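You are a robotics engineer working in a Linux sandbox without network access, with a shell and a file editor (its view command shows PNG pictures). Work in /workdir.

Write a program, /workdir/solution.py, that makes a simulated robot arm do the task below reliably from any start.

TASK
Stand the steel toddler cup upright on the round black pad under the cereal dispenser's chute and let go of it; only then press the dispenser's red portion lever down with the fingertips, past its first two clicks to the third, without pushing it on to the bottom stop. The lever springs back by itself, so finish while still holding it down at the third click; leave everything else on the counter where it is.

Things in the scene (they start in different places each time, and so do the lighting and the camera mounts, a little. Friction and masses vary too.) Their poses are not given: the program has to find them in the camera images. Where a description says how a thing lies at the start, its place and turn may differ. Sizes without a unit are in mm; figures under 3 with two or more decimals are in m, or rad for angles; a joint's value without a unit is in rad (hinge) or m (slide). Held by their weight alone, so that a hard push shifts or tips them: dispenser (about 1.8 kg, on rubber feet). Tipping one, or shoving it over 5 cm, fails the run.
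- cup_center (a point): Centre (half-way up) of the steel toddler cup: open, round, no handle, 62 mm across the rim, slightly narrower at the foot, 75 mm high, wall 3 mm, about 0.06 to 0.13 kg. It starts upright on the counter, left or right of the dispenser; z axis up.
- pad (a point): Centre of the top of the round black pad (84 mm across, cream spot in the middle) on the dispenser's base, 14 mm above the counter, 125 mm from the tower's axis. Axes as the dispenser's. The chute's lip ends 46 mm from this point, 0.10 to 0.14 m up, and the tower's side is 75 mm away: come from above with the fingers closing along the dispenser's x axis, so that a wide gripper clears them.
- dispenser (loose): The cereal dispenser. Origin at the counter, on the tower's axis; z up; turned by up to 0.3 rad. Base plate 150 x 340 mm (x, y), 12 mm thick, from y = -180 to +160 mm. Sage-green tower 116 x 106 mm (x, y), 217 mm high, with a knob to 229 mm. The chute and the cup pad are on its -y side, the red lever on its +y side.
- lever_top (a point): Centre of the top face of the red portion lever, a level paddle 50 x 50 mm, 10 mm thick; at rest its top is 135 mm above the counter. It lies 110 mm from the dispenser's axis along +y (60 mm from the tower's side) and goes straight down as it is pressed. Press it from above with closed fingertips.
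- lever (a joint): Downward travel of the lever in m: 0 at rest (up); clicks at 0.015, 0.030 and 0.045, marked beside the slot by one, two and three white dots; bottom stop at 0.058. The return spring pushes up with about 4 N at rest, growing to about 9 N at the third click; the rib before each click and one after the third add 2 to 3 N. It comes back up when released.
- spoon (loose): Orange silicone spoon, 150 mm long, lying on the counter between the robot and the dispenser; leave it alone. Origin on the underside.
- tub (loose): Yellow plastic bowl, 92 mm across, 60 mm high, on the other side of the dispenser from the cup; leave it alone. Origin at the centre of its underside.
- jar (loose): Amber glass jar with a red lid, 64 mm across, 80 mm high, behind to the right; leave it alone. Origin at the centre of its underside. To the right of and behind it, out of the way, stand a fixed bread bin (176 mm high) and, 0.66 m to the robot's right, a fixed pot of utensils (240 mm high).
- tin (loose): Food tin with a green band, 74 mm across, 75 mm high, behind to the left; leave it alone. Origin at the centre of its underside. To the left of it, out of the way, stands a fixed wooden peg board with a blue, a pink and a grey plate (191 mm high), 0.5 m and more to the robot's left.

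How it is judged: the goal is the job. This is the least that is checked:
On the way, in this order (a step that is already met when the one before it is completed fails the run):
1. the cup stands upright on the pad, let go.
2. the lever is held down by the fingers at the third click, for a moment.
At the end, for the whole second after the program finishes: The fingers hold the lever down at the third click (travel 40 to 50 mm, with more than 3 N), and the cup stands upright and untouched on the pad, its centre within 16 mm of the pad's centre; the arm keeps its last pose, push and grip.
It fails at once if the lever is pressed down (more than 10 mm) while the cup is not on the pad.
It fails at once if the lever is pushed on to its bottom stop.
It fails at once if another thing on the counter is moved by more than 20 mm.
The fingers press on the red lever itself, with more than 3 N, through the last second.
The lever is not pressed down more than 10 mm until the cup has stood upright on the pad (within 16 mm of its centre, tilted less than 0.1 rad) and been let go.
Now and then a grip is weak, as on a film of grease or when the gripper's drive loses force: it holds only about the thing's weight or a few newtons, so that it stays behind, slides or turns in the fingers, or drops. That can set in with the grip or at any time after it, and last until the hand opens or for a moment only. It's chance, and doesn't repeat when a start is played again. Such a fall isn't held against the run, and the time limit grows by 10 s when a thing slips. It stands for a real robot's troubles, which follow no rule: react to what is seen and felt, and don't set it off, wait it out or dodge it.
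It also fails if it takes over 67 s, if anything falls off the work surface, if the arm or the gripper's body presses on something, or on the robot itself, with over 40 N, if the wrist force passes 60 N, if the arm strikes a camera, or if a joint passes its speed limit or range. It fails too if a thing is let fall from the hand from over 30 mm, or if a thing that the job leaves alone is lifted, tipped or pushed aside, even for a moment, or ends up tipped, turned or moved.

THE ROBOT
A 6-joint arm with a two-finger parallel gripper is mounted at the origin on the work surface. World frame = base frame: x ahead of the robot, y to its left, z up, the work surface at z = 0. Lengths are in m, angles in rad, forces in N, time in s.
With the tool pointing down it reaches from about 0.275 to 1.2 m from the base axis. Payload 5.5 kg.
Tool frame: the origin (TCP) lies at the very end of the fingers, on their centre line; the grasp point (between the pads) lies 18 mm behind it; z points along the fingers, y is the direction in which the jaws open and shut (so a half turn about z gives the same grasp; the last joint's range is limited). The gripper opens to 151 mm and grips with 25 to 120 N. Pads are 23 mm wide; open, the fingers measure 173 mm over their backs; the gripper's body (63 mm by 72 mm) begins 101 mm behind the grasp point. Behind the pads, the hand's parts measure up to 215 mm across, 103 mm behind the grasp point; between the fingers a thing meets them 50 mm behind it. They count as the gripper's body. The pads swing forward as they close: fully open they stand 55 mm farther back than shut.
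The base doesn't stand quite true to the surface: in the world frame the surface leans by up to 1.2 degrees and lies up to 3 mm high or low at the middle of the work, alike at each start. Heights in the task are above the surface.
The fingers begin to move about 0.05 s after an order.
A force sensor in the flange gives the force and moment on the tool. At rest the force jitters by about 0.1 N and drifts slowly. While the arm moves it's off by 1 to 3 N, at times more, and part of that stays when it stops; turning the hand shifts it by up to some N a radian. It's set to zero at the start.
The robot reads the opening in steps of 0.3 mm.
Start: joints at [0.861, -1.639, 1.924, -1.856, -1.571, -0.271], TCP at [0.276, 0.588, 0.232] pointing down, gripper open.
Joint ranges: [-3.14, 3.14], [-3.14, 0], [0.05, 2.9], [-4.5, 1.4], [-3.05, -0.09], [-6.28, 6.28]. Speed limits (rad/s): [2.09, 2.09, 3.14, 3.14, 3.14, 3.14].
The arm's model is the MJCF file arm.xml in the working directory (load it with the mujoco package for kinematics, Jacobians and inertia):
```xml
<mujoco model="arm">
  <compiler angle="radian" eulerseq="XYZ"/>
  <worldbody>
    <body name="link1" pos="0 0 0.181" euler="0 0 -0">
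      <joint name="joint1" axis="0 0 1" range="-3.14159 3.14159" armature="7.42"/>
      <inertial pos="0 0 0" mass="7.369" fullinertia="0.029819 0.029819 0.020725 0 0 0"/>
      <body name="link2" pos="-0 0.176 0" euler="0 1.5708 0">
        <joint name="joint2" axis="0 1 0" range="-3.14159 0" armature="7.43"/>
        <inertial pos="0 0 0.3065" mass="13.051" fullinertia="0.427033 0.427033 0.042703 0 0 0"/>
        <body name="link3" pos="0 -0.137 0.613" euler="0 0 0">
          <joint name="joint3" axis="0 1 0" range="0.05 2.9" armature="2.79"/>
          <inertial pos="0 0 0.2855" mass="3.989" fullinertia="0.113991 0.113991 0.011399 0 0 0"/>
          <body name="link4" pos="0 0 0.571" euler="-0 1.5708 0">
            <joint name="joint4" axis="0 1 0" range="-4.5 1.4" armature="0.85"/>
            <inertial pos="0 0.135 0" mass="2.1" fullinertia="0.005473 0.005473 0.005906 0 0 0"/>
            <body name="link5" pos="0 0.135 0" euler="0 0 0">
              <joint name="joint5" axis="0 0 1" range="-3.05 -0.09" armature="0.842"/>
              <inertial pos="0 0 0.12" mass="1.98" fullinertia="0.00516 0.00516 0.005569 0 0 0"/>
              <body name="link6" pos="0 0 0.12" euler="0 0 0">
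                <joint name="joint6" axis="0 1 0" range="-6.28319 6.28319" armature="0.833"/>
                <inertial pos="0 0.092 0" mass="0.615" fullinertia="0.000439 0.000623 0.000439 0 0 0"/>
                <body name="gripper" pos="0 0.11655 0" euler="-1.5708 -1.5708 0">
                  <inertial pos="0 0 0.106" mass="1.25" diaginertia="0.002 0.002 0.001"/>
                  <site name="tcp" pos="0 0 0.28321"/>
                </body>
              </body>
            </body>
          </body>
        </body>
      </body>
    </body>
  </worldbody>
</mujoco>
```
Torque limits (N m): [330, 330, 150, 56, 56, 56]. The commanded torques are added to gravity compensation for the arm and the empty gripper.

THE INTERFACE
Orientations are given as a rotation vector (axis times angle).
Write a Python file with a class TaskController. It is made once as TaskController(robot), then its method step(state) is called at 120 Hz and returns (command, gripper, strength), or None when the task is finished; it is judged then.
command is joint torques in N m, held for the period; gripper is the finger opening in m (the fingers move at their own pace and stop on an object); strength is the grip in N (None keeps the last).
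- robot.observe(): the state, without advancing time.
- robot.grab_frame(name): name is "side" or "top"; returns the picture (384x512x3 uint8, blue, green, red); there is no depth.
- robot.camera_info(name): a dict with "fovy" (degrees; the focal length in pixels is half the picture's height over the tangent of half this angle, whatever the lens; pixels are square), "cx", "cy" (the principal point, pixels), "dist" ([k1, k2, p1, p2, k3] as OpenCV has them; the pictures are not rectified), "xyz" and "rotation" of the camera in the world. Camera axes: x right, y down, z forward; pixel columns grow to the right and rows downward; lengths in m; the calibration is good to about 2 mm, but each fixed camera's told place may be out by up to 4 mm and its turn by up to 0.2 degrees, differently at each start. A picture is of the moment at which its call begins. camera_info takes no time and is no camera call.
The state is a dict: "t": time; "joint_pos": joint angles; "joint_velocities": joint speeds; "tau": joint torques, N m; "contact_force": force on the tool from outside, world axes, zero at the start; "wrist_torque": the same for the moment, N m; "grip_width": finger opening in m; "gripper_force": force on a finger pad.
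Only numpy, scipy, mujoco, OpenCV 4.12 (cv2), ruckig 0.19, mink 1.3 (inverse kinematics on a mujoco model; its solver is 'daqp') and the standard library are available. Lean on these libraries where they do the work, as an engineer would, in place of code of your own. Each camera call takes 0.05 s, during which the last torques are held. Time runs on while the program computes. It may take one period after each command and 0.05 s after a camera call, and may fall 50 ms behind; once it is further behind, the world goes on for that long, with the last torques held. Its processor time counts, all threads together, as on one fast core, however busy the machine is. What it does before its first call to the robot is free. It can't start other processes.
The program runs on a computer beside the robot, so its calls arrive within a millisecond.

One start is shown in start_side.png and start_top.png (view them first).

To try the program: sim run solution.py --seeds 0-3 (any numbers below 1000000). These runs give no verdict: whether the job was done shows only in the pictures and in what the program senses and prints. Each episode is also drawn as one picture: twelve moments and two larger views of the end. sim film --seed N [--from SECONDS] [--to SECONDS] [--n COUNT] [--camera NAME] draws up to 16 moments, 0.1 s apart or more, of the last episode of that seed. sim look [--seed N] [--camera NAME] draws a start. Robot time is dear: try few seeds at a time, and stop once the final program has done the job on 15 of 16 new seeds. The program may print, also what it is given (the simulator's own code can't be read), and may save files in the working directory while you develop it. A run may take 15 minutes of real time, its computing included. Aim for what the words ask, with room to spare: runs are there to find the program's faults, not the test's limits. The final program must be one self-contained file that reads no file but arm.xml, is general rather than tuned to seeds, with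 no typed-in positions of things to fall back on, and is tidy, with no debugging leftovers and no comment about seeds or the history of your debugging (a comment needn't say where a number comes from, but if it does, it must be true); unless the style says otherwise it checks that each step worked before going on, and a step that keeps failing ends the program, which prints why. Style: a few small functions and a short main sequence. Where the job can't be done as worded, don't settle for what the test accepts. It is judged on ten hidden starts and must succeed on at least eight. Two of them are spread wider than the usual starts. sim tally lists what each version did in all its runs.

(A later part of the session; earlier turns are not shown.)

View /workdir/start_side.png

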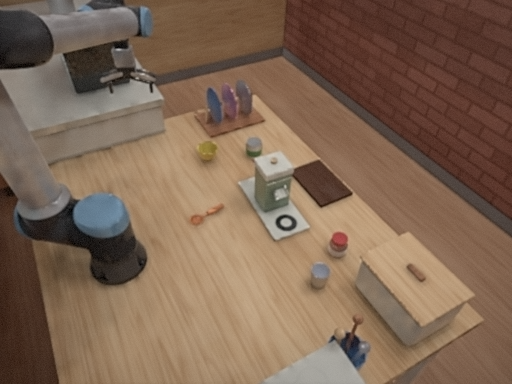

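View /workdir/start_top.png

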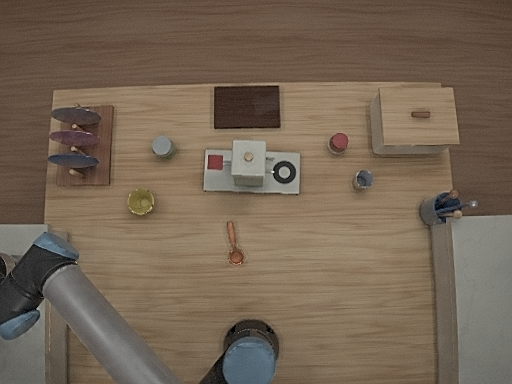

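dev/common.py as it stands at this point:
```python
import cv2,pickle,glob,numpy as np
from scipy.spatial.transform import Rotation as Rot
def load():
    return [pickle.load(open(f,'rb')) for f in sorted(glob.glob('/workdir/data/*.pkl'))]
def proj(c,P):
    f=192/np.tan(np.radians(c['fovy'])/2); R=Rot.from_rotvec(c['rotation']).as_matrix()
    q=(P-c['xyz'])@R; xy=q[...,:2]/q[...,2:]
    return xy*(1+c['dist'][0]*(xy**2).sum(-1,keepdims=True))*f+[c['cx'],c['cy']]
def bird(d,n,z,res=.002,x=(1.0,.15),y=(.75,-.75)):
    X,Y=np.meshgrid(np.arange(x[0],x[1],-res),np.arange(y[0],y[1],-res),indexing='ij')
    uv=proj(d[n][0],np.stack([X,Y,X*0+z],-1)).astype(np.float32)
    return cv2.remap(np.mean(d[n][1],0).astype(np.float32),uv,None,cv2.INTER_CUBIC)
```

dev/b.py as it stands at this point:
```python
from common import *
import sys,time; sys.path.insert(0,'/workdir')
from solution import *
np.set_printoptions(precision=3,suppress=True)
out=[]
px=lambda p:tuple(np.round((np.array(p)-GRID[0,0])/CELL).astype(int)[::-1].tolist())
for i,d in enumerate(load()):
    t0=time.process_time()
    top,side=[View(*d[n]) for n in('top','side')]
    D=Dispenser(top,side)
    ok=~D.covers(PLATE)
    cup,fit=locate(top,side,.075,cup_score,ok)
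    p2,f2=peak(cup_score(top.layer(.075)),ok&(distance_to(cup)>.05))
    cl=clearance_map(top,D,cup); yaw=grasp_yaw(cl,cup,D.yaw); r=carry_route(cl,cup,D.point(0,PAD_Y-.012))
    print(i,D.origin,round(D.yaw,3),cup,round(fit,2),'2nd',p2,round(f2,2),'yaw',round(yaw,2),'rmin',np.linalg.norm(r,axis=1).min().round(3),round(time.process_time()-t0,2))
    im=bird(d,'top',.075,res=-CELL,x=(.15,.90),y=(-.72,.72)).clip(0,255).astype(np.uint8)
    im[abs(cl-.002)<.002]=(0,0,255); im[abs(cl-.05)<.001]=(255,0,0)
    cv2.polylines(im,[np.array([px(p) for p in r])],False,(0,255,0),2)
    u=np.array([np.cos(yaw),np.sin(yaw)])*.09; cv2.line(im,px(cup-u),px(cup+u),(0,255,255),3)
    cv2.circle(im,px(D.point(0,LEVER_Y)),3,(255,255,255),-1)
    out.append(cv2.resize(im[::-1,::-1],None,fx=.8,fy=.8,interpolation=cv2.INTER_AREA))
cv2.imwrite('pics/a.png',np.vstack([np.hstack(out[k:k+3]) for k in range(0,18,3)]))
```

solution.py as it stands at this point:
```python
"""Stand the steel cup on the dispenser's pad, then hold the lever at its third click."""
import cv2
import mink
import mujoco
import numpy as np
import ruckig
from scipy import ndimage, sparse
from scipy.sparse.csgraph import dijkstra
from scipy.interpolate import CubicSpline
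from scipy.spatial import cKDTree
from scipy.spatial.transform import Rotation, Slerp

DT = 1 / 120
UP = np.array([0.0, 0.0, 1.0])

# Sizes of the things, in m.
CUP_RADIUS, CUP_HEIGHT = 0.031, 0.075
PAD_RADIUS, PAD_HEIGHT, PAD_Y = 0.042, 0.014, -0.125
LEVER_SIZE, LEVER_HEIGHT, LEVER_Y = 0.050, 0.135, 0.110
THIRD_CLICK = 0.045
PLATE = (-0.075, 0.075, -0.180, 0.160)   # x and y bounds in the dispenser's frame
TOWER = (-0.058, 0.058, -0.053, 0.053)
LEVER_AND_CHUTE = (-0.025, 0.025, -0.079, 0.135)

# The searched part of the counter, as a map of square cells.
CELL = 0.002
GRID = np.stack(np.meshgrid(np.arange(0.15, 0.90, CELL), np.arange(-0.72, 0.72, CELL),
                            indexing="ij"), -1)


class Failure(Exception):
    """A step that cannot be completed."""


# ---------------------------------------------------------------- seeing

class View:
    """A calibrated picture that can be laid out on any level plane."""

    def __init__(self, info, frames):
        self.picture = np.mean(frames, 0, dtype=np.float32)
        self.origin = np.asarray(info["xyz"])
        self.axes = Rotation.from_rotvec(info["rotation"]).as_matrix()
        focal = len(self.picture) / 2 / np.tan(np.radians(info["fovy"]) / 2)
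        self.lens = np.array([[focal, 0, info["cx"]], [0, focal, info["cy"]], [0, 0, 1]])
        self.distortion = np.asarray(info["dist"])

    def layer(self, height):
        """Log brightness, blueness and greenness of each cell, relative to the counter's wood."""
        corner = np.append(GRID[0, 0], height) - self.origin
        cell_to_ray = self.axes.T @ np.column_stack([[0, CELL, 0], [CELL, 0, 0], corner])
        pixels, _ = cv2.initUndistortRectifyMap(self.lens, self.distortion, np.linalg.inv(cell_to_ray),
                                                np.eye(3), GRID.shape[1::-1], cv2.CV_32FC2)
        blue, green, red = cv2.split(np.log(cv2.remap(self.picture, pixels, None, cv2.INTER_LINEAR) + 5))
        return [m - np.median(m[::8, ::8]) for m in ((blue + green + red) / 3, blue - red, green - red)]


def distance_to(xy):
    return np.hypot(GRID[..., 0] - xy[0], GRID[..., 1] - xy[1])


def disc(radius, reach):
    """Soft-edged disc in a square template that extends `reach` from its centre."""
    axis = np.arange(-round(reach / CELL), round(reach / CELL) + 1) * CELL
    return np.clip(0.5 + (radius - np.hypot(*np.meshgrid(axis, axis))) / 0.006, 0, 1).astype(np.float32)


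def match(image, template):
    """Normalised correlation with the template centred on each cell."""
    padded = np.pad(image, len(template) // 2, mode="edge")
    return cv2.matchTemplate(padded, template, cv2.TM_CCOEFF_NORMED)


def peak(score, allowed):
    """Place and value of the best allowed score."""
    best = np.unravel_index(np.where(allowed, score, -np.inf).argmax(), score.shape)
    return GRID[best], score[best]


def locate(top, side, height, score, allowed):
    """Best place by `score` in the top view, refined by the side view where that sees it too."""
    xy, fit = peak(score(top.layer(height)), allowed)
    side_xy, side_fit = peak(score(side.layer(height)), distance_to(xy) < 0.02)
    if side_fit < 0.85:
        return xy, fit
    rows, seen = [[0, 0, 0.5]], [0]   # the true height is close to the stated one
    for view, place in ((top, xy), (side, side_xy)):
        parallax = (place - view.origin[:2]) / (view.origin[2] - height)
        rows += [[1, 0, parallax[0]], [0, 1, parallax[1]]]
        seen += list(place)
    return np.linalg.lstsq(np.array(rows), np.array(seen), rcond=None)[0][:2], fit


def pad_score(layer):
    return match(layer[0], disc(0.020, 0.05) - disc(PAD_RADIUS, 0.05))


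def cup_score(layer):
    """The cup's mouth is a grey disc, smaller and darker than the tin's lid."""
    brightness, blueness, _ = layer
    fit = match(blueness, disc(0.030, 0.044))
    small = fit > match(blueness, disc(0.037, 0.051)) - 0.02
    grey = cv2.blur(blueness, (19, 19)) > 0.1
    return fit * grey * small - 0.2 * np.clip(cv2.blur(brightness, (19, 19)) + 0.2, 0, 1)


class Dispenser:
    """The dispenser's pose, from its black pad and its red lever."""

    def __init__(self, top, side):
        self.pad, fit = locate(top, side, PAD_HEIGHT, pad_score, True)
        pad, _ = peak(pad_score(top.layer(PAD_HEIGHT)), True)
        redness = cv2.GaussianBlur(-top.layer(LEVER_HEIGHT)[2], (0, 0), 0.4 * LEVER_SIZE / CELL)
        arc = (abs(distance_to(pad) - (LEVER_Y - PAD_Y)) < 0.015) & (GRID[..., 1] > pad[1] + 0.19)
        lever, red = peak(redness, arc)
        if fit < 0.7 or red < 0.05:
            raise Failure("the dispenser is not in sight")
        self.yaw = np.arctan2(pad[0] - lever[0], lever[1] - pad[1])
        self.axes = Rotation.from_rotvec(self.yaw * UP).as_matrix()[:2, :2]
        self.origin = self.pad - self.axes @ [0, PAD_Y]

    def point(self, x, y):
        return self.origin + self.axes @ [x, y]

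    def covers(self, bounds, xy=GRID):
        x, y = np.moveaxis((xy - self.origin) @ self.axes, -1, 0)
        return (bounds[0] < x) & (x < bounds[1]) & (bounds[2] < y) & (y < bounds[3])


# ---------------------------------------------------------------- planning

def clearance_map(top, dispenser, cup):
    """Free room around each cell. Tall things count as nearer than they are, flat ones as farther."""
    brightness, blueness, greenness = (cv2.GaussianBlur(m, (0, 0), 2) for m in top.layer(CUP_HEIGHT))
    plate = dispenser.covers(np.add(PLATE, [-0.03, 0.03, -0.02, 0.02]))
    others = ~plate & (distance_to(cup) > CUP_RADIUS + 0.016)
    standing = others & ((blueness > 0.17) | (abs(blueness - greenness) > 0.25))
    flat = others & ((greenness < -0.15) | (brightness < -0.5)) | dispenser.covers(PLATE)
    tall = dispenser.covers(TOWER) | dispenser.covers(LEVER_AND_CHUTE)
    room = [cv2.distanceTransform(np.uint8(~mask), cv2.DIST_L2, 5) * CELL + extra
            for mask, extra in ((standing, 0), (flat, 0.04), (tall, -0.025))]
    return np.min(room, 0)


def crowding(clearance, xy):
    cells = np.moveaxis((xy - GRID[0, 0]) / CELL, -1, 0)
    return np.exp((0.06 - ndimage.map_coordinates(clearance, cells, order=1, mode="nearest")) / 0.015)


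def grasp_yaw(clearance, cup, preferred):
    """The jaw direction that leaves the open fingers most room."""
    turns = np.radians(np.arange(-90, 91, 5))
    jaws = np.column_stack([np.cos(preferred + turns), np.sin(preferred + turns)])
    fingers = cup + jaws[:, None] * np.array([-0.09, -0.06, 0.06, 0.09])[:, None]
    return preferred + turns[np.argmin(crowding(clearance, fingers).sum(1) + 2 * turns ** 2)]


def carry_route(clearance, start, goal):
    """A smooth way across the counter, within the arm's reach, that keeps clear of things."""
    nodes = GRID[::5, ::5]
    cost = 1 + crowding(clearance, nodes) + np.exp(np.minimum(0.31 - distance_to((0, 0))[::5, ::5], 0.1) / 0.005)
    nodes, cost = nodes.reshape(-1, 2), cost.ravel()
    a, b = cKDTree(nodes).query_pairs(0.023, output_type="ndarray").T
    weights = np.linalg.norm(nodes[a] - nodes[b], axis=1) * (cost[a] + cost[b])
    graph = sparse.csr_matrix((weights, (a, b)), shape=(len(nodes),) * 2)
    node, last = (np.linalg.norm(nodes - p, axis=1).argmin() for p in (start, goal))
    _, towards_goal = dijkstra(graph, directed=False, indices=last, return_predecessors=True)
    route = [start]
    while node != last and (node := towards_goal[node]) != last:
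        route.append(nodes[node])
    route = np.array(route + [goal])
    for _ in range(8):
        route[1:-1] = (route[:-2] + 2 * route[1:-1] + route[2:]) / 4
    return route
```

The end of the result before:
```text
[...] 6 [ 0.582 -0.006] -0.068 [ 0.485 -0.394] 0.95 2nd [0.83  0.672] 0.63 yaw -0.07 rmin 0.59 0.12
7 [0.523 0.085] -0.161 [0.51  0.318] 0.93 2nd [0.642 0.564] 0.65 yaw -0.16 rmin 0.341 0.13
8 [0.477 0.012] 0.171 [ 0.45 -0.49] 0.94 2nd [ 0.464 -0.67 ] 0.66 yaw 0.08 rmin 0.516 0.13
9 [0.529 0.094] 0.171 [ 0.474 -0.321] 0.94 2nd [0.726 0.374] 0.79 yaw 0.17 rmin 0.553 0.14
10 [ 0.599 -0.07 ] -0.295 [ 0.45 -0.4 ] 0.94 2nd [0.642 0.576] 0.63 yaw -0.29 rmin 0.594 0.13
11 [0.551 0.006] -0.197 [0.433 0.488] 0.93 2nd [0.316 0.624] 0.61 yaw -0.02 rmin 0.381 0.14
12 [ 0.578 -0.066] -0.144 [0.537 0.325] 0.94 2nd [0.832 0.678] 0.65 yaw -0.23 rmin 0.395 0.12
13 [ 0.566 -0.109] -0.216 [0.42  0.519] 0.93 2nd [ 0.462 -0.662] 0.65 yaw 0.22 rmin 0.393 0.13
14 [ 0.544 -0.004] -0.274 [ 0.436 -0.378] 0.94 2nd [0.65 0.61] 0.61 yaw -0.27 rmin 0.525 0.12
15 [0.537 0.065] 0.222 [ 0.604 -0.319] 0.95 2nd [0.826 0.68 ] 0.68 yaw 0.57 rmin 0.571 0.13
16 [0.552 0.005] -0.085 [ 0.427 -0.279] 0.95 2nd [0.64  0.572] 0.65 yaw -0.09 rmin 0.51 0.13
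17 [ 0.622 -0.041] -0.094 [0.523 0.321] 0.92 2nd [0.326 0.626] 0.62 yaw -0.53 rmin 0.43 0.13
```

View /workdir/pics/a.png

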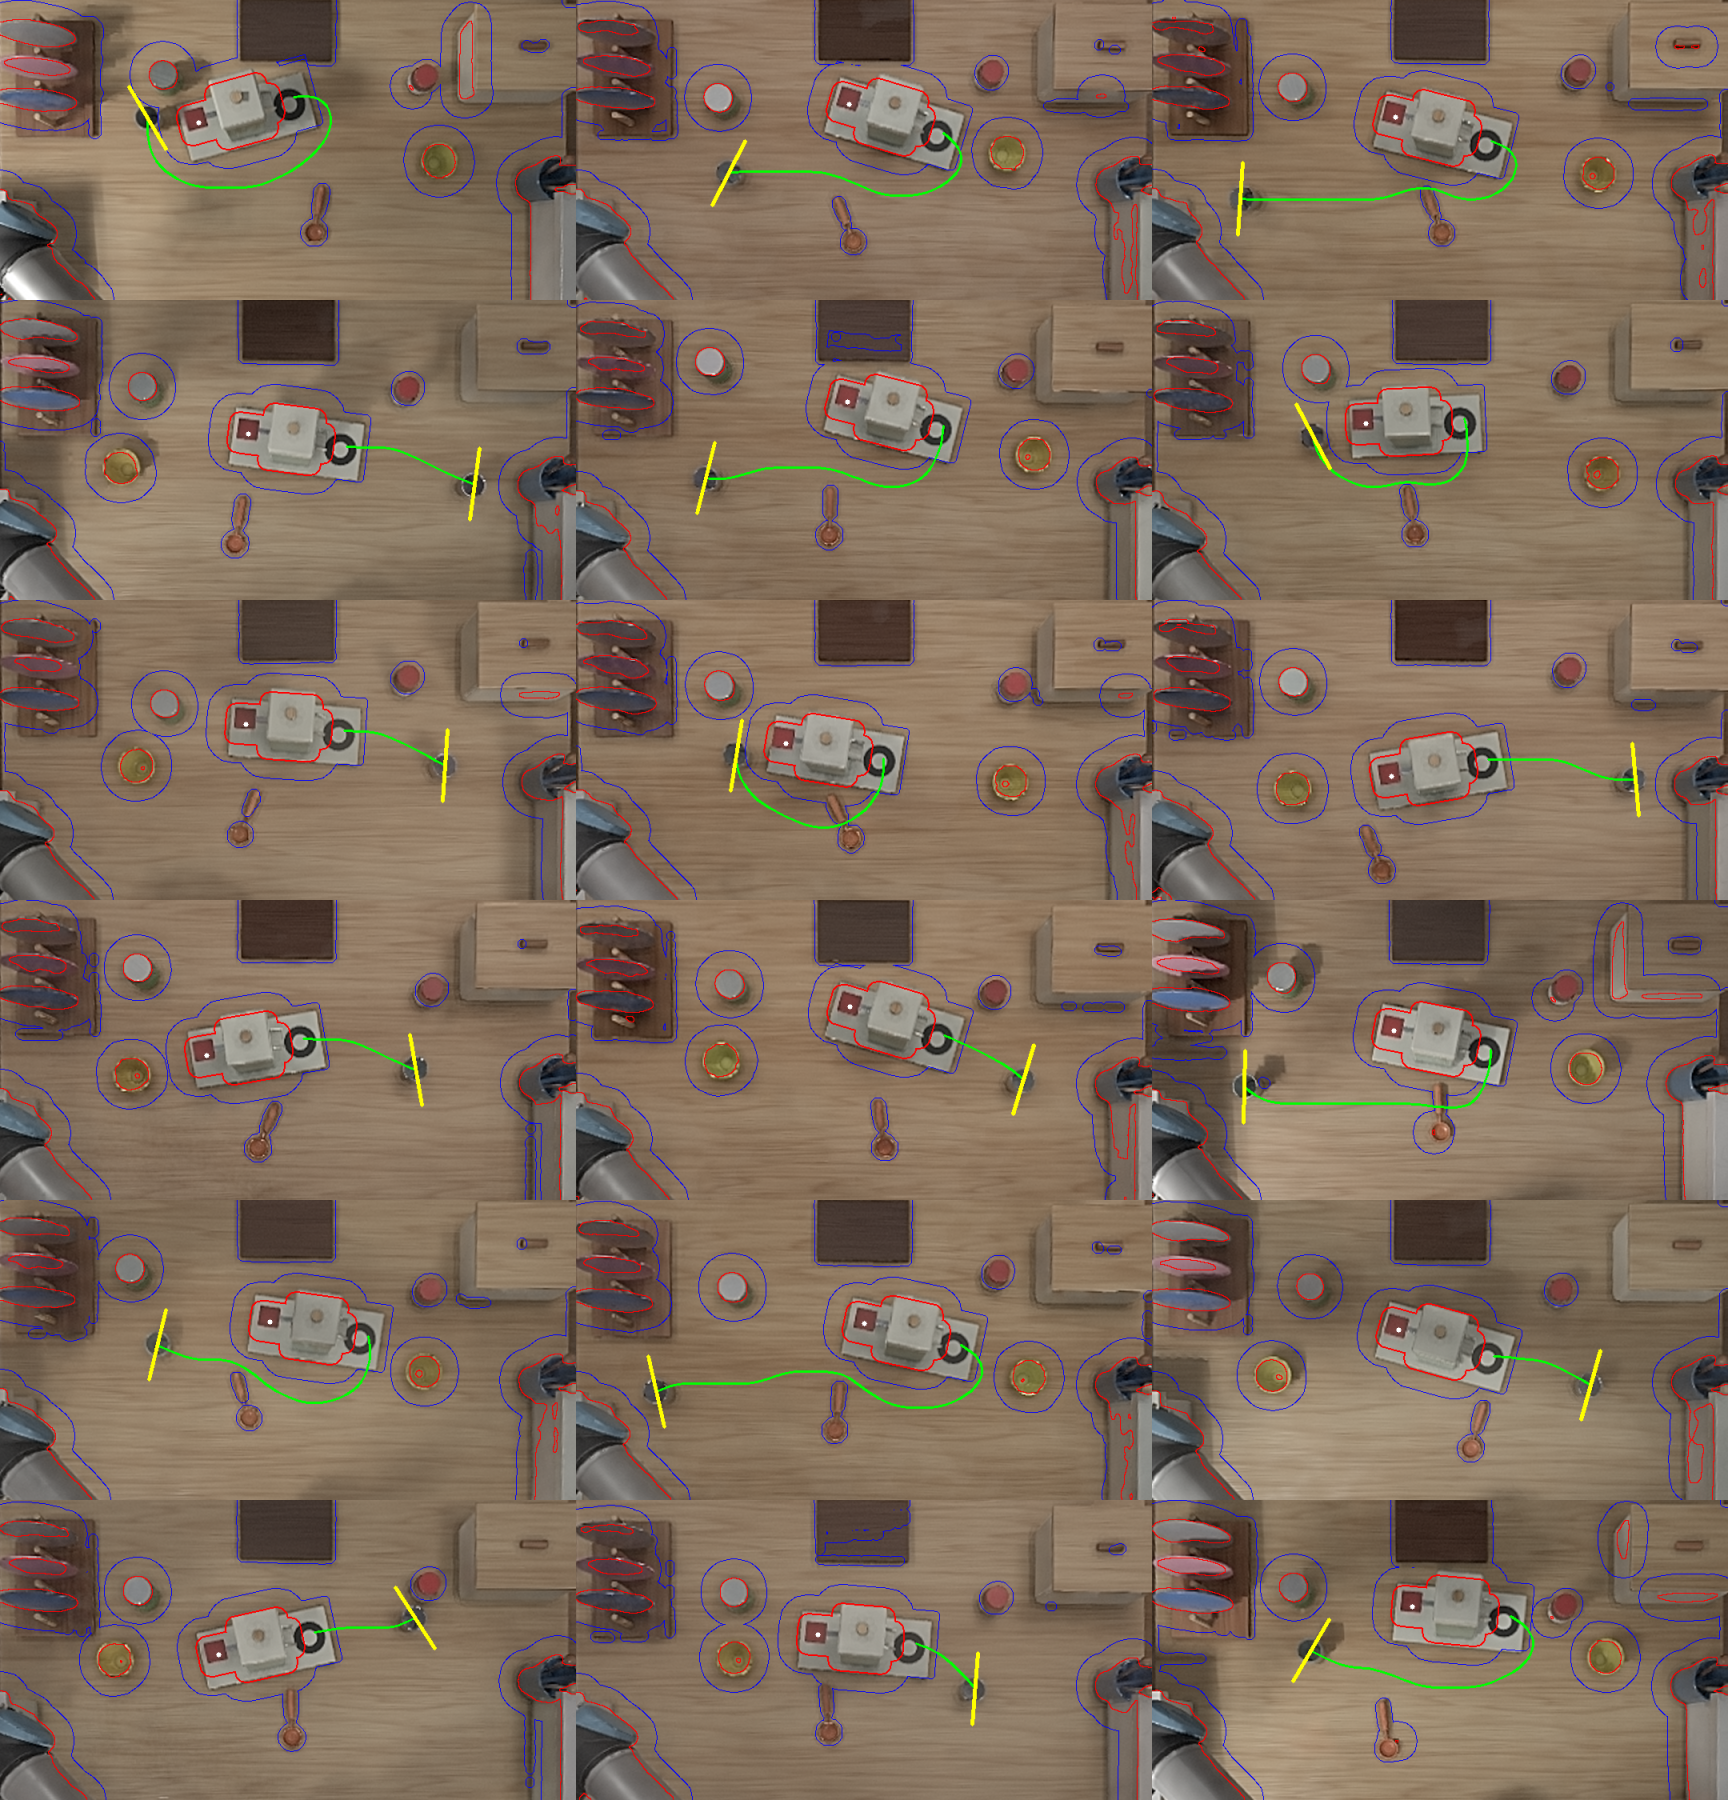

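```bash
cd /workdir; cat > dev/c.py <<'E'
from common import *
import sys,time; sys.path.insert(0,'/workdir')
from solution import *
np.set_printoptions(precision=2,suppress=True)
X,Y=GRID[...,0],GRID[...,1]
for i,d in enumerate(load()):
    top,side=[View(*d[n]) for n in('top','side')]
    L=np.array([cv2.GaussianBlur(m,(0,0),2) for m in top.layer(.075)])
    G=cv2.GaussianBlur(L[2],(0,0),5)
    def at(p,r=.012): return L[:,distance_to(p)<r].mean(1)
    jar,_=peak(-G,(X>.6)&(Y<-.22)&(Y>-.45)); sp,_=peak(-G,(X<.45)&(abs(Y)<.2)); tub,_=peak(G-cv2.GaussianBlur(L[1],(0,0),5),(X<.6)&(X>.4)&(abs(Y)<.55))
    tin,_=peak(match(L[1],disc(.037,.051)),(X>.62)&(Y>.25)&(Y<.45))
    cup,_=locate(top,side,.075,cup_score,abs(Y)>.25)
    l,b,g=top.layer(.075)
    band=cv2.dilate(cv2.GaussianBlur(g-.4*b,(0,0),2),np.uint8(disc(.052,.056)>.5))
    sz=match(b,disc(.030,.044))-match(b,disc(.037,.051))
    ring=cv2.filter2D(b,-1,(k:=disc(.039,.045)-disc(.031,.045))/k.sum())/cv2.blur(b,(19,19))
    f=lambda m,p:m[distance_to(p)<.003].mean()
    print(i,'jar',at(jar),'spoon',at(sp),'tub',at(tub,.03),'bin',at((.645,-.55),.008),'band %.2f %.2f  sz %.2f %.2f ring %.2f %.2f'%(f(band,cup),f(band,tin),f(sz,cup),f(sz,tin),f(ring,cup),f(ring,tin)))
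E
python dev/c.py 2>&1 | grep -v Warn
```

```text
0 jar [-0.33 -0.37 -0.56] spoon [-0.4  -0.41 -0.31] tub [-0.33 -0.27  0.08] bin [-0.21  0.05  0.02] band 0.03 0.12  sz 0.05 -0.03 ring 0.19 0.44
1 jar [-0.18 -0.29 -0.46] spoon [-0.15 -0.34 -0.23] tub [-0.19 -0.29  0.08] bin [-0.38  0.05  0.03] band 0.04 0.12  sz 0.08 -0.07 ring 0.18 0.43
2 jar [-0.24 -0.2  -0.4 ] spoon [-0.2  -0.35 -0.26] tub [-0.31 -0.33  0.  ] bin [-0.45 -0.02 -0.01] band 0.01 0.15  sz 0.07 -0.06 ring 0.24 0.41
3 jar [-0.32 -0.43 -0.6 ] spoon [-0.15 -0.4  -0.33] tub [-0.19 -0.37 -0.02] bin [-0.06  0.07  0.04] band 0.00 0.13  sz 0.06 -0.03 ring 0.21 0.43
4 jar [-0.24 -0.33 -0.52] spoon [-0.22 -0.36 -0.3 ] tub [-0.2  -0.32  0.01] bin [-0.27  0.05  0.03] band 0.00 0.16  sz 0.06 -0.05 ring 0.21 0.44
5 jar [-0.33 -0.33 -0.52] spoon [-0.35 -0.37 -0.3 ] tub [-0.31 -0.34 -0.03] bin [-0.32  0.02  0.02] band 0.01 0.12  sz 0.09 -0.03 ring 0.14 0.45
6 jar [-0.22 -0.32 -0.45] spoon [-0.24 -0.34 -0.23] tub [-0.18 -0.27  0.03] bin [-0.1   0.06  0.03] band -0.00 0.10  sz 0.05 -0.04 ring 0.19 0.44
7 jar [-0.17 -0.3  -0.5 ] spoon [-0.17 -0.32 -0.24] tub [-0.22 -0.28  0.04] bin [-0.28  0.02  0.01] band 0.04 0.16  sz 0.08 -0.04 ring 0.20 0.47
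8 jar [-0.24 -0.3  -0.46] spoon [-0.39 -0.23 -0.37] tub [-0.26 -0.3   0.07] bin [-0.38  0.01  0.01] band 0.02 0.14  sz 0.08 -0.06 ring 0.23 0.46
9 jar [-0.16 -0.16 -0.33] spoon [-0.25 -0.36 -0.27] tub [-0.31 -0.34 -0.02] bin [-0.35  0.01  0.01] band 0.05 0.18  sz 0.09 -0.05 ring 0.17 0.44
10 jar [-0.32 -0.24 -0.43] spoon [-0.39 -0.37 -0.31] tub [-0.22 -0.23  0.12] bin [-0.27  0.09  0.05] band 0.03 0.10  sz 0.06 -0.05 ring 0.22 0.45
11 jar [-0.3  -0.34 -0.52] spoon [-0.17 -0.44 -0.29] tub [-0.11 -0.26  0.08] bin [-0.04  0.08  0.04] band 0.07 0.17  sz 0.04 -0.07 ring 0.28 0.53
12 jar [-0.2  -0.27 -0.43] spoon [-0.13 -0.31 -0.24] tub [-0.17 -0.25  0.02] bin [-0.37 -0.01 -0.01] band 0.04 0.12  sz 0.03 -0.06 ring 0.25 0.46
13 jar [-0.24 -0.26 -0.46] spoon [-0.19 -0.31 -0.26] tub [-0.12 -0.22  0.12] bin [-0.24  0.07  0.04] band 0.00 0.11  sz 0.03 -0.06 ring 0.23 0.49
14 jar [-0.32 -0.38 -0.52] spoon [-0.02 -0.31 -0.27] tub [-0.1  -0.26  0.06] bin [-0.18  0.03  0.01] band 0.01 0.09  sz 0.07 -0.06 ring 0.21 0.39
15 jar [-0.3  -0.45 -0.62] spoon [-0.2  -0.39 -0.31] tub [-0.11 -0.33 -0.01] bin [-0.2  -0.01  0.  ] band 0.00 0.16  sz 0.08 -0.05 ring 0.14 0.46
16 jar [-0.12 -0.24 -0.39] spoon [-0.26 -0.34 -0.28] tub [-0.25 -0.3  -0.  ] bin [-0.18  0.06  0.03] band 0.01 0.10  sz 0.06 -0.06 ring 0.26 0.45
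17 jar [-0.42 -0.42 -0.62] spoon [-0.08 -0.38 -0.32] tub [-0.14 -0.24  0.06] bin [-0.12  0.12  0.05] band 0.06 0.14  sz 0.08 -0.04 ring 0.15 0.43
```

```bash
cd /workdir; python - <<'E'
s=open('solution.py').read()
s=s.replace('''    fit = match(blueness, disc(0.030, 0.044))
    small = fit > match(blueness, disc(0.037, 0.051)) - 0.02
''','''    fit = match(np.minimum(blueness, 0.4), disc(0.030, 0.042))
    small = fit > ndimage.maximum_filter(match(blueness, disc(0.037, 0.051)), 15)
''')
s=s.replace('''    plate = dispenser.covers(np.add(PLATE, [-0.03, 0.03, -0.02, 0.02]))
    others = ~plate & (distance_to(cup) > CUP_RADIUS + 0.016)
    standing = others & ((blueness > 0.17) | (abs(blueness - greenness) > 0.25))
    flat = others & ((greenness < -0.15) | (brightness < -0.5)) | dispenser.covers(PLATE)
''','''    grey, yellow = blueness > 0.17, (greenness - blueness > 0.2) & (greenness > -0.1)
    red, orange = (greenness < -0.2) & (blueness - greenness > 0.08), greenness < -0.15
    edge = ndimage.gaussian_gradient_magnitude(brightness, 1) > 0.035
    others = (distance_to(cup) > CUP_RADIUS + 0.018) & ~dispenser.covers(PLATE, 0.025)
    standing = others & (grey | yellow | red)
    flat = others & (orange | edge) | dispenser.covers(PLATE)
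''')
s=s.replace('''    def covers(self, bounds, xy=GRID):
        x, y = np.moveaxis((xy - self.origin) @ self.axes, -1, 0)
        return (bounds[0] < x) & (x < bounds[1]) & (bounds[2] < y) & (y < bounds[3])
''','''    def covers(self, bounds, margin=0.0, xy=GRID):
        x, y = np.moveaxis((xy - self.origin) @ self.axes, -1, 0)
        left, right, front, back = np.add(bounds, [-margin, margin, -margin, margin])
        return (left < x) & (x < right) & (front < y) & (y < back)
''')
s=s.replace("np.array([-0.09, -0.06, 0.06, 0.09])","np.array([-0.11, -0.085, -0.06, 0.06, 0.085, 0.11])")
open('solution.py','w').write(s)
E
python dev/b.py
```

View /workdir/pics/a.png

```text
0 [0.62  0.115] 0.268 [0.604 0.35 ] 0.91 2nd [0.642 0.566] 0.63 yaw 0.53 rmin 0.441 0.19
1 [ 0.606 -0.069] -0.295 [0.466 0.337] 0.94 2nd [0.66  0.684] 0.62 yaw -0.56 rmin 0.417 0.15
2 [0.579 0.003] -0.249 [0.402 0.498] 0.92 2nd [0.65  0.576] 0.63 yaw -0.07 rmin 0.408 0.14
3 [ 0.55  -0.012] -0.129 [ 0.438 -0.468] 0.93 2nd [0.826 0.666] 0.63 yaw 0.05 rmin 0.553 0.13
4 [ 0.618 -0.067] -0.251 [0.454 0.394] 0.95 2nd [0.826 0.682] 0.65 yaw -0.34 rmin 0.434 0.14
5 [0.595 0.074] 0.051 [0.558 0.316] 0.9 2nd [0.642 0.56 ] 0.63 yaw 0.57 rmin 0.442 0.14
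6 [ 0.582 -0.006] -0.068 [ 0.485 -0.394] 0.94 2nd [0.83  0.674] 0.64 yaw 0.11 rmin 0.59 0.14
7 [0.523 0.085] -0.161 [0.51  0.318] 0.93 2nd [0.642 0.56 ] 0.65 yaw -0.25 rmin 0.336 0.13
8 [0.477 0.012] 0.171 [ 0.45 -0.49] 0.94 2nd [0.644 0.562] 0.66 yaw 0.26 rmin 0.516 0.13
9 [0.529 0.094] 0.171 [ 0.474 -0.321] 0.94 2nd [0.834 0.682] 0.66 yaw 0.35 rmin 0.553 0.14
10 [ 0.599 -0.07 ] -0.295 [ 0.45 -0.4 ] 0.94 2nd [ 0.668 -0.458] 0.63 yaw -0.03 rmin 0.595 0.13
11 [0.551 0.006] -0.197 [0.434 0.488] 0.93 2nd [0.644 0.56 ] 0.6 yaw 0.24 rmin 0.38 0.14
12 [ 0.578 -0.066] -0.144 [0.537 0.325] 0.94 2nd [0.832 0.678] 0.65 yaw -0.32 rmin 0.395 0.13
13 [ 0.566 -0.109] -0.216 [0.42  0.519] 0.93 2nd [ 0.67  -0.456] 0.65 yaw 0.39 rmin 0.393 0.13
14 [ 0.544 -0.004] -0.274 [ 0.436 -0.378] 0.94 2nd [0.646 0.562] 0.63 yaw -0.19 rmin 0.525 0.13
15 [0.537 0.065] 0.222 [ 0.604 -0.319] 0.95 2nd [0.826 0.68 ] 0.68 yaw 0.92 rmin 0.571 0.13
16 [0.552 0.005] -0.085 [ 0.426 -0.279] 0.94 2nd [0.64  0.572] 0.66 yaw 0.09 rmin 0.509 0.13
17 [ 0.622 -0.041] -0.094 [0.522 0.322] 0.92 2nd [0.806 0.556] 0.62 yaw 0.87 rmin 0.431 0.12
```

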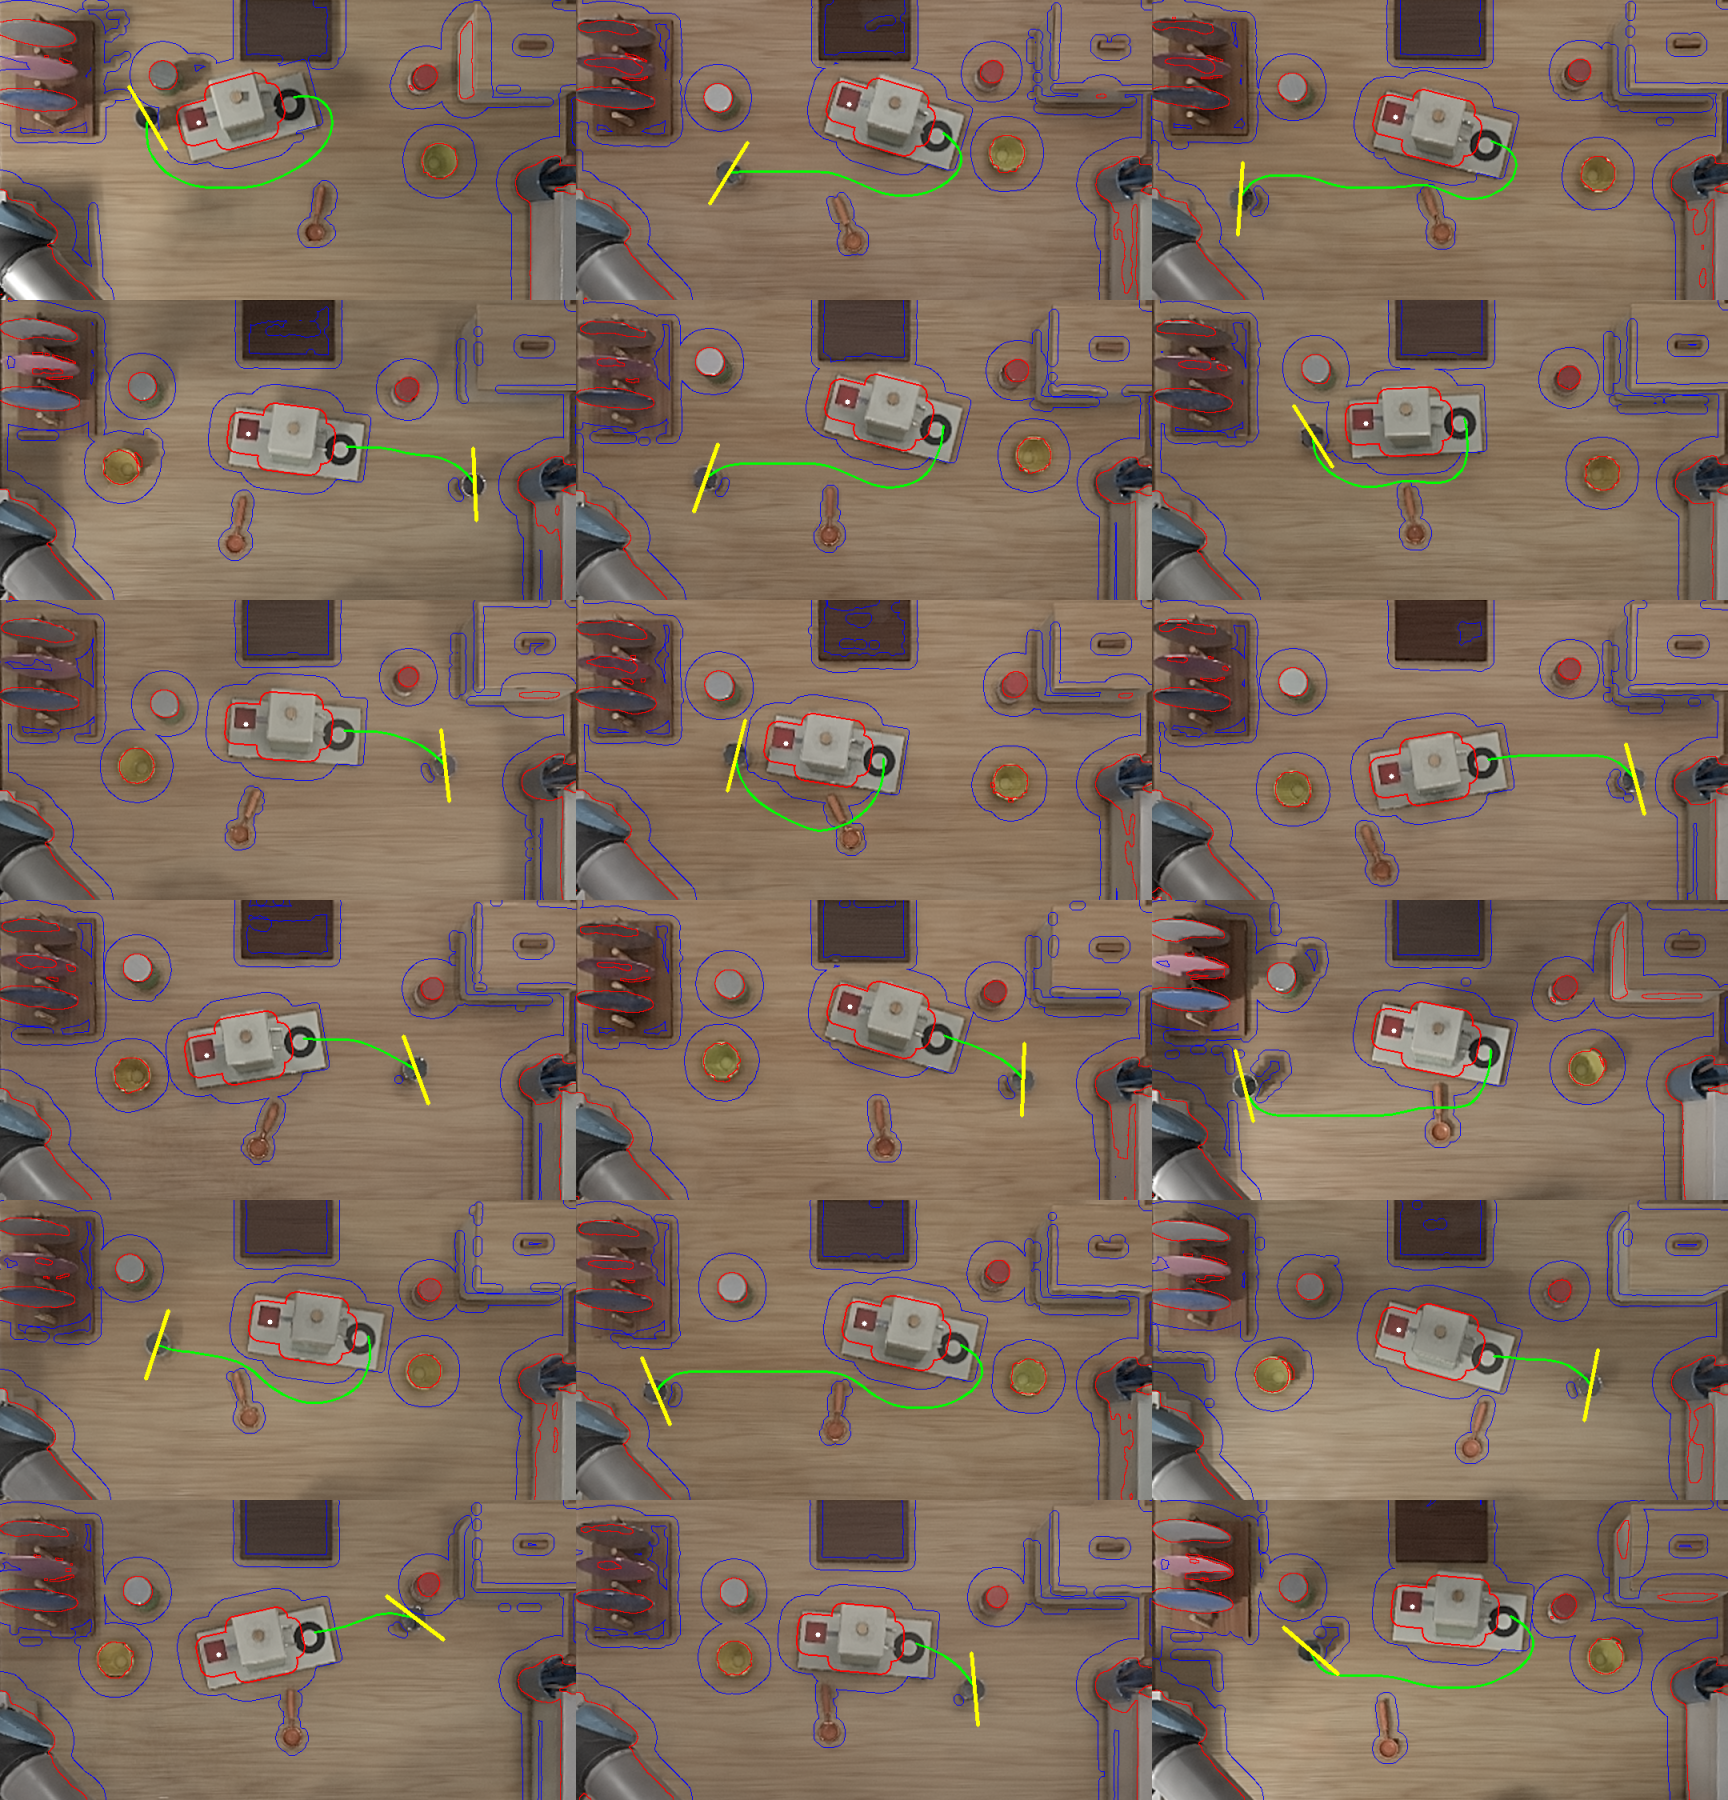

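```bash
cd /workdir; python - <<'E'
s=open('solution.py').read()
s=s.replace("    flat = others & (orange | edge) | dispenser.covers(PLATE)\n","    flat = others & (orange | edge & (distance_to(cup) > 0.07)) | dispenser.covers(PLATE)\n")
s=s.replace('''class Failure(''','''# The hand.
FINGER_LINK = 0.080      # the pads swing on links this long
OPEN, STRENGTH = 0.100, 40
TIP_HEIGHT = 0.030       # of the fingertips above the cup's foot, when holding it
CARRY_HEIGHT = 0.029     # of the cup's foot above the counter
TRAVEL_HEIGHT = 0.28     # of the tool, above everything on the counter
LOOKOUT = np.array([0.15, 0.57, 0.30])   # the tool waits here, out of the cameras' way


class Failure(''')
s+='''

# ---------------------------------------------------------------- moving

def pointing_down(yaw):
    """Tool orientation with the jaws closing along the compass direction `yaw`."""
    return Rotation.from_rotvec(yaw * UP) * Rotation.from_matrix([[0, 1, 0], [1, 0, 0], [0, 0, -1]])


def setback(width):
    """How far the fingertips stand behind the tool's origin at this opening."""
    return FINGER_LINK - np.sqrt(FINGER_LINK ** 2 - (width / 2) ** 2)


class Arm:
    """Computed-torque control of the tool's pose. Motions are generators of robot commands."""
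    BANDWIDTH = 28.0

    def __init__(self, robot):
        self.model = mujoco.MjModel.from_xml_path("arm.xml")
        self.model.opt.gravity[:] = 0
        self.data = mujoco.MjData(self.model)
        self.target = mink.Configuration(self.model)
        self.task = mink.FrameTask("tcp", "site", position_cost=1.0, orientation_cost=0.3)
        self.robot = robot
        self.sense(robot.observe())
        self.target.update(self.state["joint_pos"])
        self.position, self.rotation = self.tcp, Rotation.from_matrix(self.data.site("tcp").xmat.reshape(3, 3))
        self.speeds, self.bias = np.zeros(6), np.zeros(6)
        self.opening = self.state["grip_width"]

    def sense(self, state):
        self.state = state
        self.data.qpos[:], self.data.qvel[:] = state["joint_pos"], state["joint_velocities"]
        mujoco.mj_forward(self.model, self.data)
        self.tcp = self.data.site("tcp").xpos.copy()
        self.force, self.width = np.asarray(state["contact_force"]), state["grip_width"]

    def command(self, position, rotation):
        """One period's command, leading the tool to the given pose."""
        self.position, self.rotation = position, rotation
        joints = self.target.q
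        self.task.set_target(mink.SE3.from_rotation_and_translation(
            mink.SO3.from_matrix(rotation.as_matrix()), position))
        for _ in range(2):
            self.target.integrate_inplace(mink.solve_ik(self.target, [self.task], DT, "daqp", 1e-9), DT)
        speeds = (self.target.q - joints) / DT
        error, w = joints - self.data.qpos, self.BANDWIDTH
        wanted = (speeds - self.speeds) / DT + 2 * w * (self.speeds - self.data.qvel) + w * w * error
        self.speeds = speeds
        self.bias += self.inertia_times(w ** 3 / 6 * error * DT)
        return self.inertia_times(wanted) + self.data.qfrc_bias + self.bias, self.opening, STRENGTH

    def inertia_times(self, acceleration):
        torque = np.zeros(6)
        mujoco.mj_mulM(self.model, self.data, torque, acceleration)
        return torque

    def wait(self, seconds):
        """Stand still; returns the mean force on the tool."""
        forces = []
        for _ in range(round(seconds / DT)):
            yield self.command(self.position, self.rotation)
            forces.append(self.force)
        return np.mean(forces[len(forces) // 2:], 0)

    def move(self, points, rotation=None, speed=0.5, acceleration=1.2, until=lambda: False):
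        """Go along a curve through the points; brakes and returns True if `until` comes true."""
        points = np.vstack([self.position, points])
        turn = Slerp([0, 1], Rotation.concatenate([self.rotation, self.rotation if rotation is None else rotation]))
        steps = np.linalg.norm(np.diff(points, axis=0), axis=1) + 1e-6
        curve = CubicSpline(np.append(0, np.cumsum(steps)) / steps.sum(), points)
        length = max(steps.sum(), 0.4 * (turn(1) * turn(0).inv()).magnitude())
        clock, now, then = ruckig.Ruckig(1, DT), ruckig.InputParameter(1), ruckig.OutputParameter(1)
        now.current_position, now.target_position = [0], [length]
        now.max_velocity, now.max_acceleration, now.max_jerk = [speed], [acceleration], [8 * acceleration]
        stopped, result = False, ruckig.Result.Working
        while result == ruckig.Result.Working:
            if not stopped and until():
                stopped, now.control_interface = True, ruckig.ControlInterface.Velocity
                now.max_acceleration, now.max_jerk = [2.0], [60.0]
            result = clock.update(now, then)
            then.pass_to_input(now)
            share = np.clip(then.new_position[0] / length, 0, 1)
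            yield self.command(curve(share), turn(share * share * (3 - 2 * share)))
        return stopped

    def move_to_height(self, height, **how):
        return (yield from self.move(np.append(self.position[:2], height), **how))

    def touch_down(self, lowest, speed, threshold):
        """Descend until something pushes back; returns whether it did."""
        resting = (yield from self.wait(0.25))[2]
        return (yield from self.move_to_height(lowest, speed=speed, acceleration=0.15,
                                               until=lambda: self.force[2] - resting > threshold))

    def set_fingers(self, opening):
        """Open or close the fingers and wait until they have stopped."""
        self.opening, before = opening, np.inf
        while abs(self.width - before) > 0.0004:
            before = self.width
            yield from self.wait(0.2)

    def look(self):
        """Top and side views, taken from the lookout."""
        yield from self.move_to_height(max(TRAVEL_HEIGHT, self.position[2]))
        yield from self.move(LOOKOUT, speed=0.6)
        yield from self.wait(0.2)
        yield self.bias.copy(), self.opening, STRENGTH   # safe to hold while the program thinks
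        return [View(self.robot.camera_info(name), [self.robot.grab_frame(name) for _ in range(2)])
                for name in ("top", "side")]


# ---------------------------------------------------------------- the job

def pick_up(arm, cup, yaw):
    arm.opening = OPEN
    yield from arm.move(np.append(cup, TRAVEL_HEIGHT), pointing_down(yaw), speed=0.6)
    yield from arm.move_to_height(0.10)
    resting = yield from arm.wait(0.1)
    grip_height = TIP_HEIGHT - setback(2 * CUP_RADIUS)
    yield from arm.move_to_height(grip_height, speed=0.1, acceleration=0.5, until=lambda: arm.force[2] - resting[2] > 8)
    yield from arm.set_fingers(0)
    print('gripped', arm.width, (yield from arm.wait(0.3)))
    yield from arm.move_to_height(grip_height + CARRY_HEIGHT, speed=0.1, acceleration=0.5)
    print('lifted', arm.width, (yield from arm.wait(0.3)))


def job(arm):
    top, side = yield from arm.look()
    dispenser = Dispenser(top, side)
    cup, fit = locate(top, side, CUP_HEIGHT, cup_score, ~dispenser.covers(PLATE))
    print(dispenser.pad, dispenser.yaw, cup, fit)
    clearance = clearance_map(top, dispenser, cup)
    route = carry_route(clearance, cup, dispenser.point(0, PAD_Y - 0.012))
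    yield from pick_up(arm, cup, grasp_yaw(clearance, cup, dispenser.yaw))
    z = arm.position[2]
    yield from arm.move(np.insert(np.vstack([route[1:], dispenser.pad]), 2, z, 1), pointing_down(dispenser.yaw), speed=0.2, acceleration=0.5)
    print('touch', (yield from arm.touch_down(z - CARRY_HEIGHT, 0.015, 3)), arm.tcp, arm.state['t'])
    yield from arm.set_fingers(OPEN)
    yield from arm.move_to_height(0.13, speed=0.15)
    top, side = yield from arm.look()
    arm.opening = 0
    yield from arm.move(np.append(dispenser.point(0, LEVER_Y + 0.003), TRAVEL_HEIGHT), pointing_down(dispenser.yaw), speed=0.6)
    yield from arm.move_to_height(LEVER_HEIGHT + 0.018)
    print('touch', (yield from arm.touch_down(LEVER_HEIGHT - 0.018, 0.012, 2.5)), arm.tcp, arm.state['t'])
    yield from arm.move_to_height(arm.tcp[2] - THIRD_CLICK, speed=0.02, acceleration=0.15)
    print((yield from arm.wait(0.5)))


class TaskController:
    def __init__(self, robot):
        self.arm = Arm(robot)
        self.commands = job(self.arm)

    def step(self, state):
        self.arm.sense(state)
        try:
            return next(self.commands, None)
        except Failure as reason:
            print("Stopping:", reason)
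            return None
'''
open('solution.py','w').write(s)
E
cat > dev/logtail.py <<'E'

import pickle, time as _time
_TC=TaskController
class TaskController(_TC):
    def __init__(s,robot):
        s.log=[];s.views=[];s.name='/workdir/logs/%d.pkl'%_time.time_ns()
        init=View.__init__
        def vi(v,info,frames):
            init(v,info,frames); s.views.append((s.arm.state['t'],info,frames))
        View.__init__=vi
        super().__init__(robot)
    def step(s,st):
        r=super().step(st); a=s.arm
        s.log.append(np.r_[st['t'],a.tcp,a.position,a.force,a.width,st['gripper_force'],a.opening,st['wrist_torque'],a.bias,st['joint_pos']])
        if r is None or len(s.log)%600==0: pickle.dump((np.array(s.log),s.views),open(s.name,'wb'))
        if r is None: print(s.name)
        return r
E
mkdir -p logs; cat > dev/run.sh <<'E'
cd /workdir; cat solution.py dev/logtail.py > dev/logged.py; sim run dev/logged.py --seeds $1
E
cat > dev/plot.py <<'E'
import pickle,glob,sys,numpy as np,cv2
f=sorted(glob.glob('/workdir/logs/*.pkl'))[int(sys.argv[1])]
L,V=pickle.load(open(f,'rb'))
if len(sys.argv)>2: L=L[(L[:,0]>float(sys.argv[2]))&(L[:,0]<float(sys.argv[3]))]
t=L[:,0]
rows=[('tcp',L[:,1:4]),('err mm',(L[1:,1:4]-L[:-1,4:7])*1000),('force',L[:,7:10]),('width',L[:,10:11]*1000),('gf',L[:,11:12]),('torque',L[:,13:16])]
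W,H=1500,200; im=np.full((H*len(rows),W,3),255,np.uint8)
for k,(n,Y) in enumerate(rows):
    lo,hi=Y.min(),Y.max()+1e-9
    X=lambda t_:(t_-t[0])/(t[-1]-t[0])*(W-80)+70
    for v in np.linspace(lo,hi,5):
        y=int(k*H+H-12-(v-lo)/(hi-lo)*(H-24)); cv2.line(im,(70,y),(W,y),(220,)*3); cv2.putText(im,'%.3g'%v,(2,y+4),0,.45,0)
    for s in range(int(t[0])+1,int(t[-1])+1):
        cv2.line(im,(int(X(s)),k*H),(int(X(s)),k*H+H),(235,)*3); cv2.putText(im,str(s),(int(X(s)),k*H+H-1),0,.35,0)
    for j in range(Y.shape[1]):
        cv2.polylines(im,[np.c_[X(t[:len(Y)]),k*H+H-12-(Y[:,j]-lo)/(hi-lo)*(H-24)].astype(np.int32)],False,[(0,0,220),(0,160,0),(220,0,0)][j])
    cv2.putText(im,n,(80,k*H+25),0,.6,0)
cv2.imwrite('/workdir/pics/plot.png',im)
E
python - <<'E'
import numpy as np,time
from solution import *
class R:
    def observe(s): return dict(t=0,joint_pos=np.array([0.861, -1.639, 1.924, -1.856, -1.571, -0.271]),joint_velocities=np.zeros(6),contact_force=np.zeros(3),grip_width=.15)
a=Arm(R()); print(a.tcp,a.rotation.as_matrix().round(2))
t=time.time();n=0
for c in a.move([.5,-.4,.28],pointing_down(0),speed=.6): n+=1
print(n,(time.time()-t)/n,a.target.q)
E
```

```text
[0.27621215 0.5883615  0.23229561] [[ 0.42  0.91  0.  ]
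 [ 0.91 -0.42  0.  ]
 [ 0.    0.   -1.  ]]
278 0.00031304788246429223 [-0.94994342 -1.67524635  1.8707041  -1.76625929 -1.57079931 -2.52073607]
```

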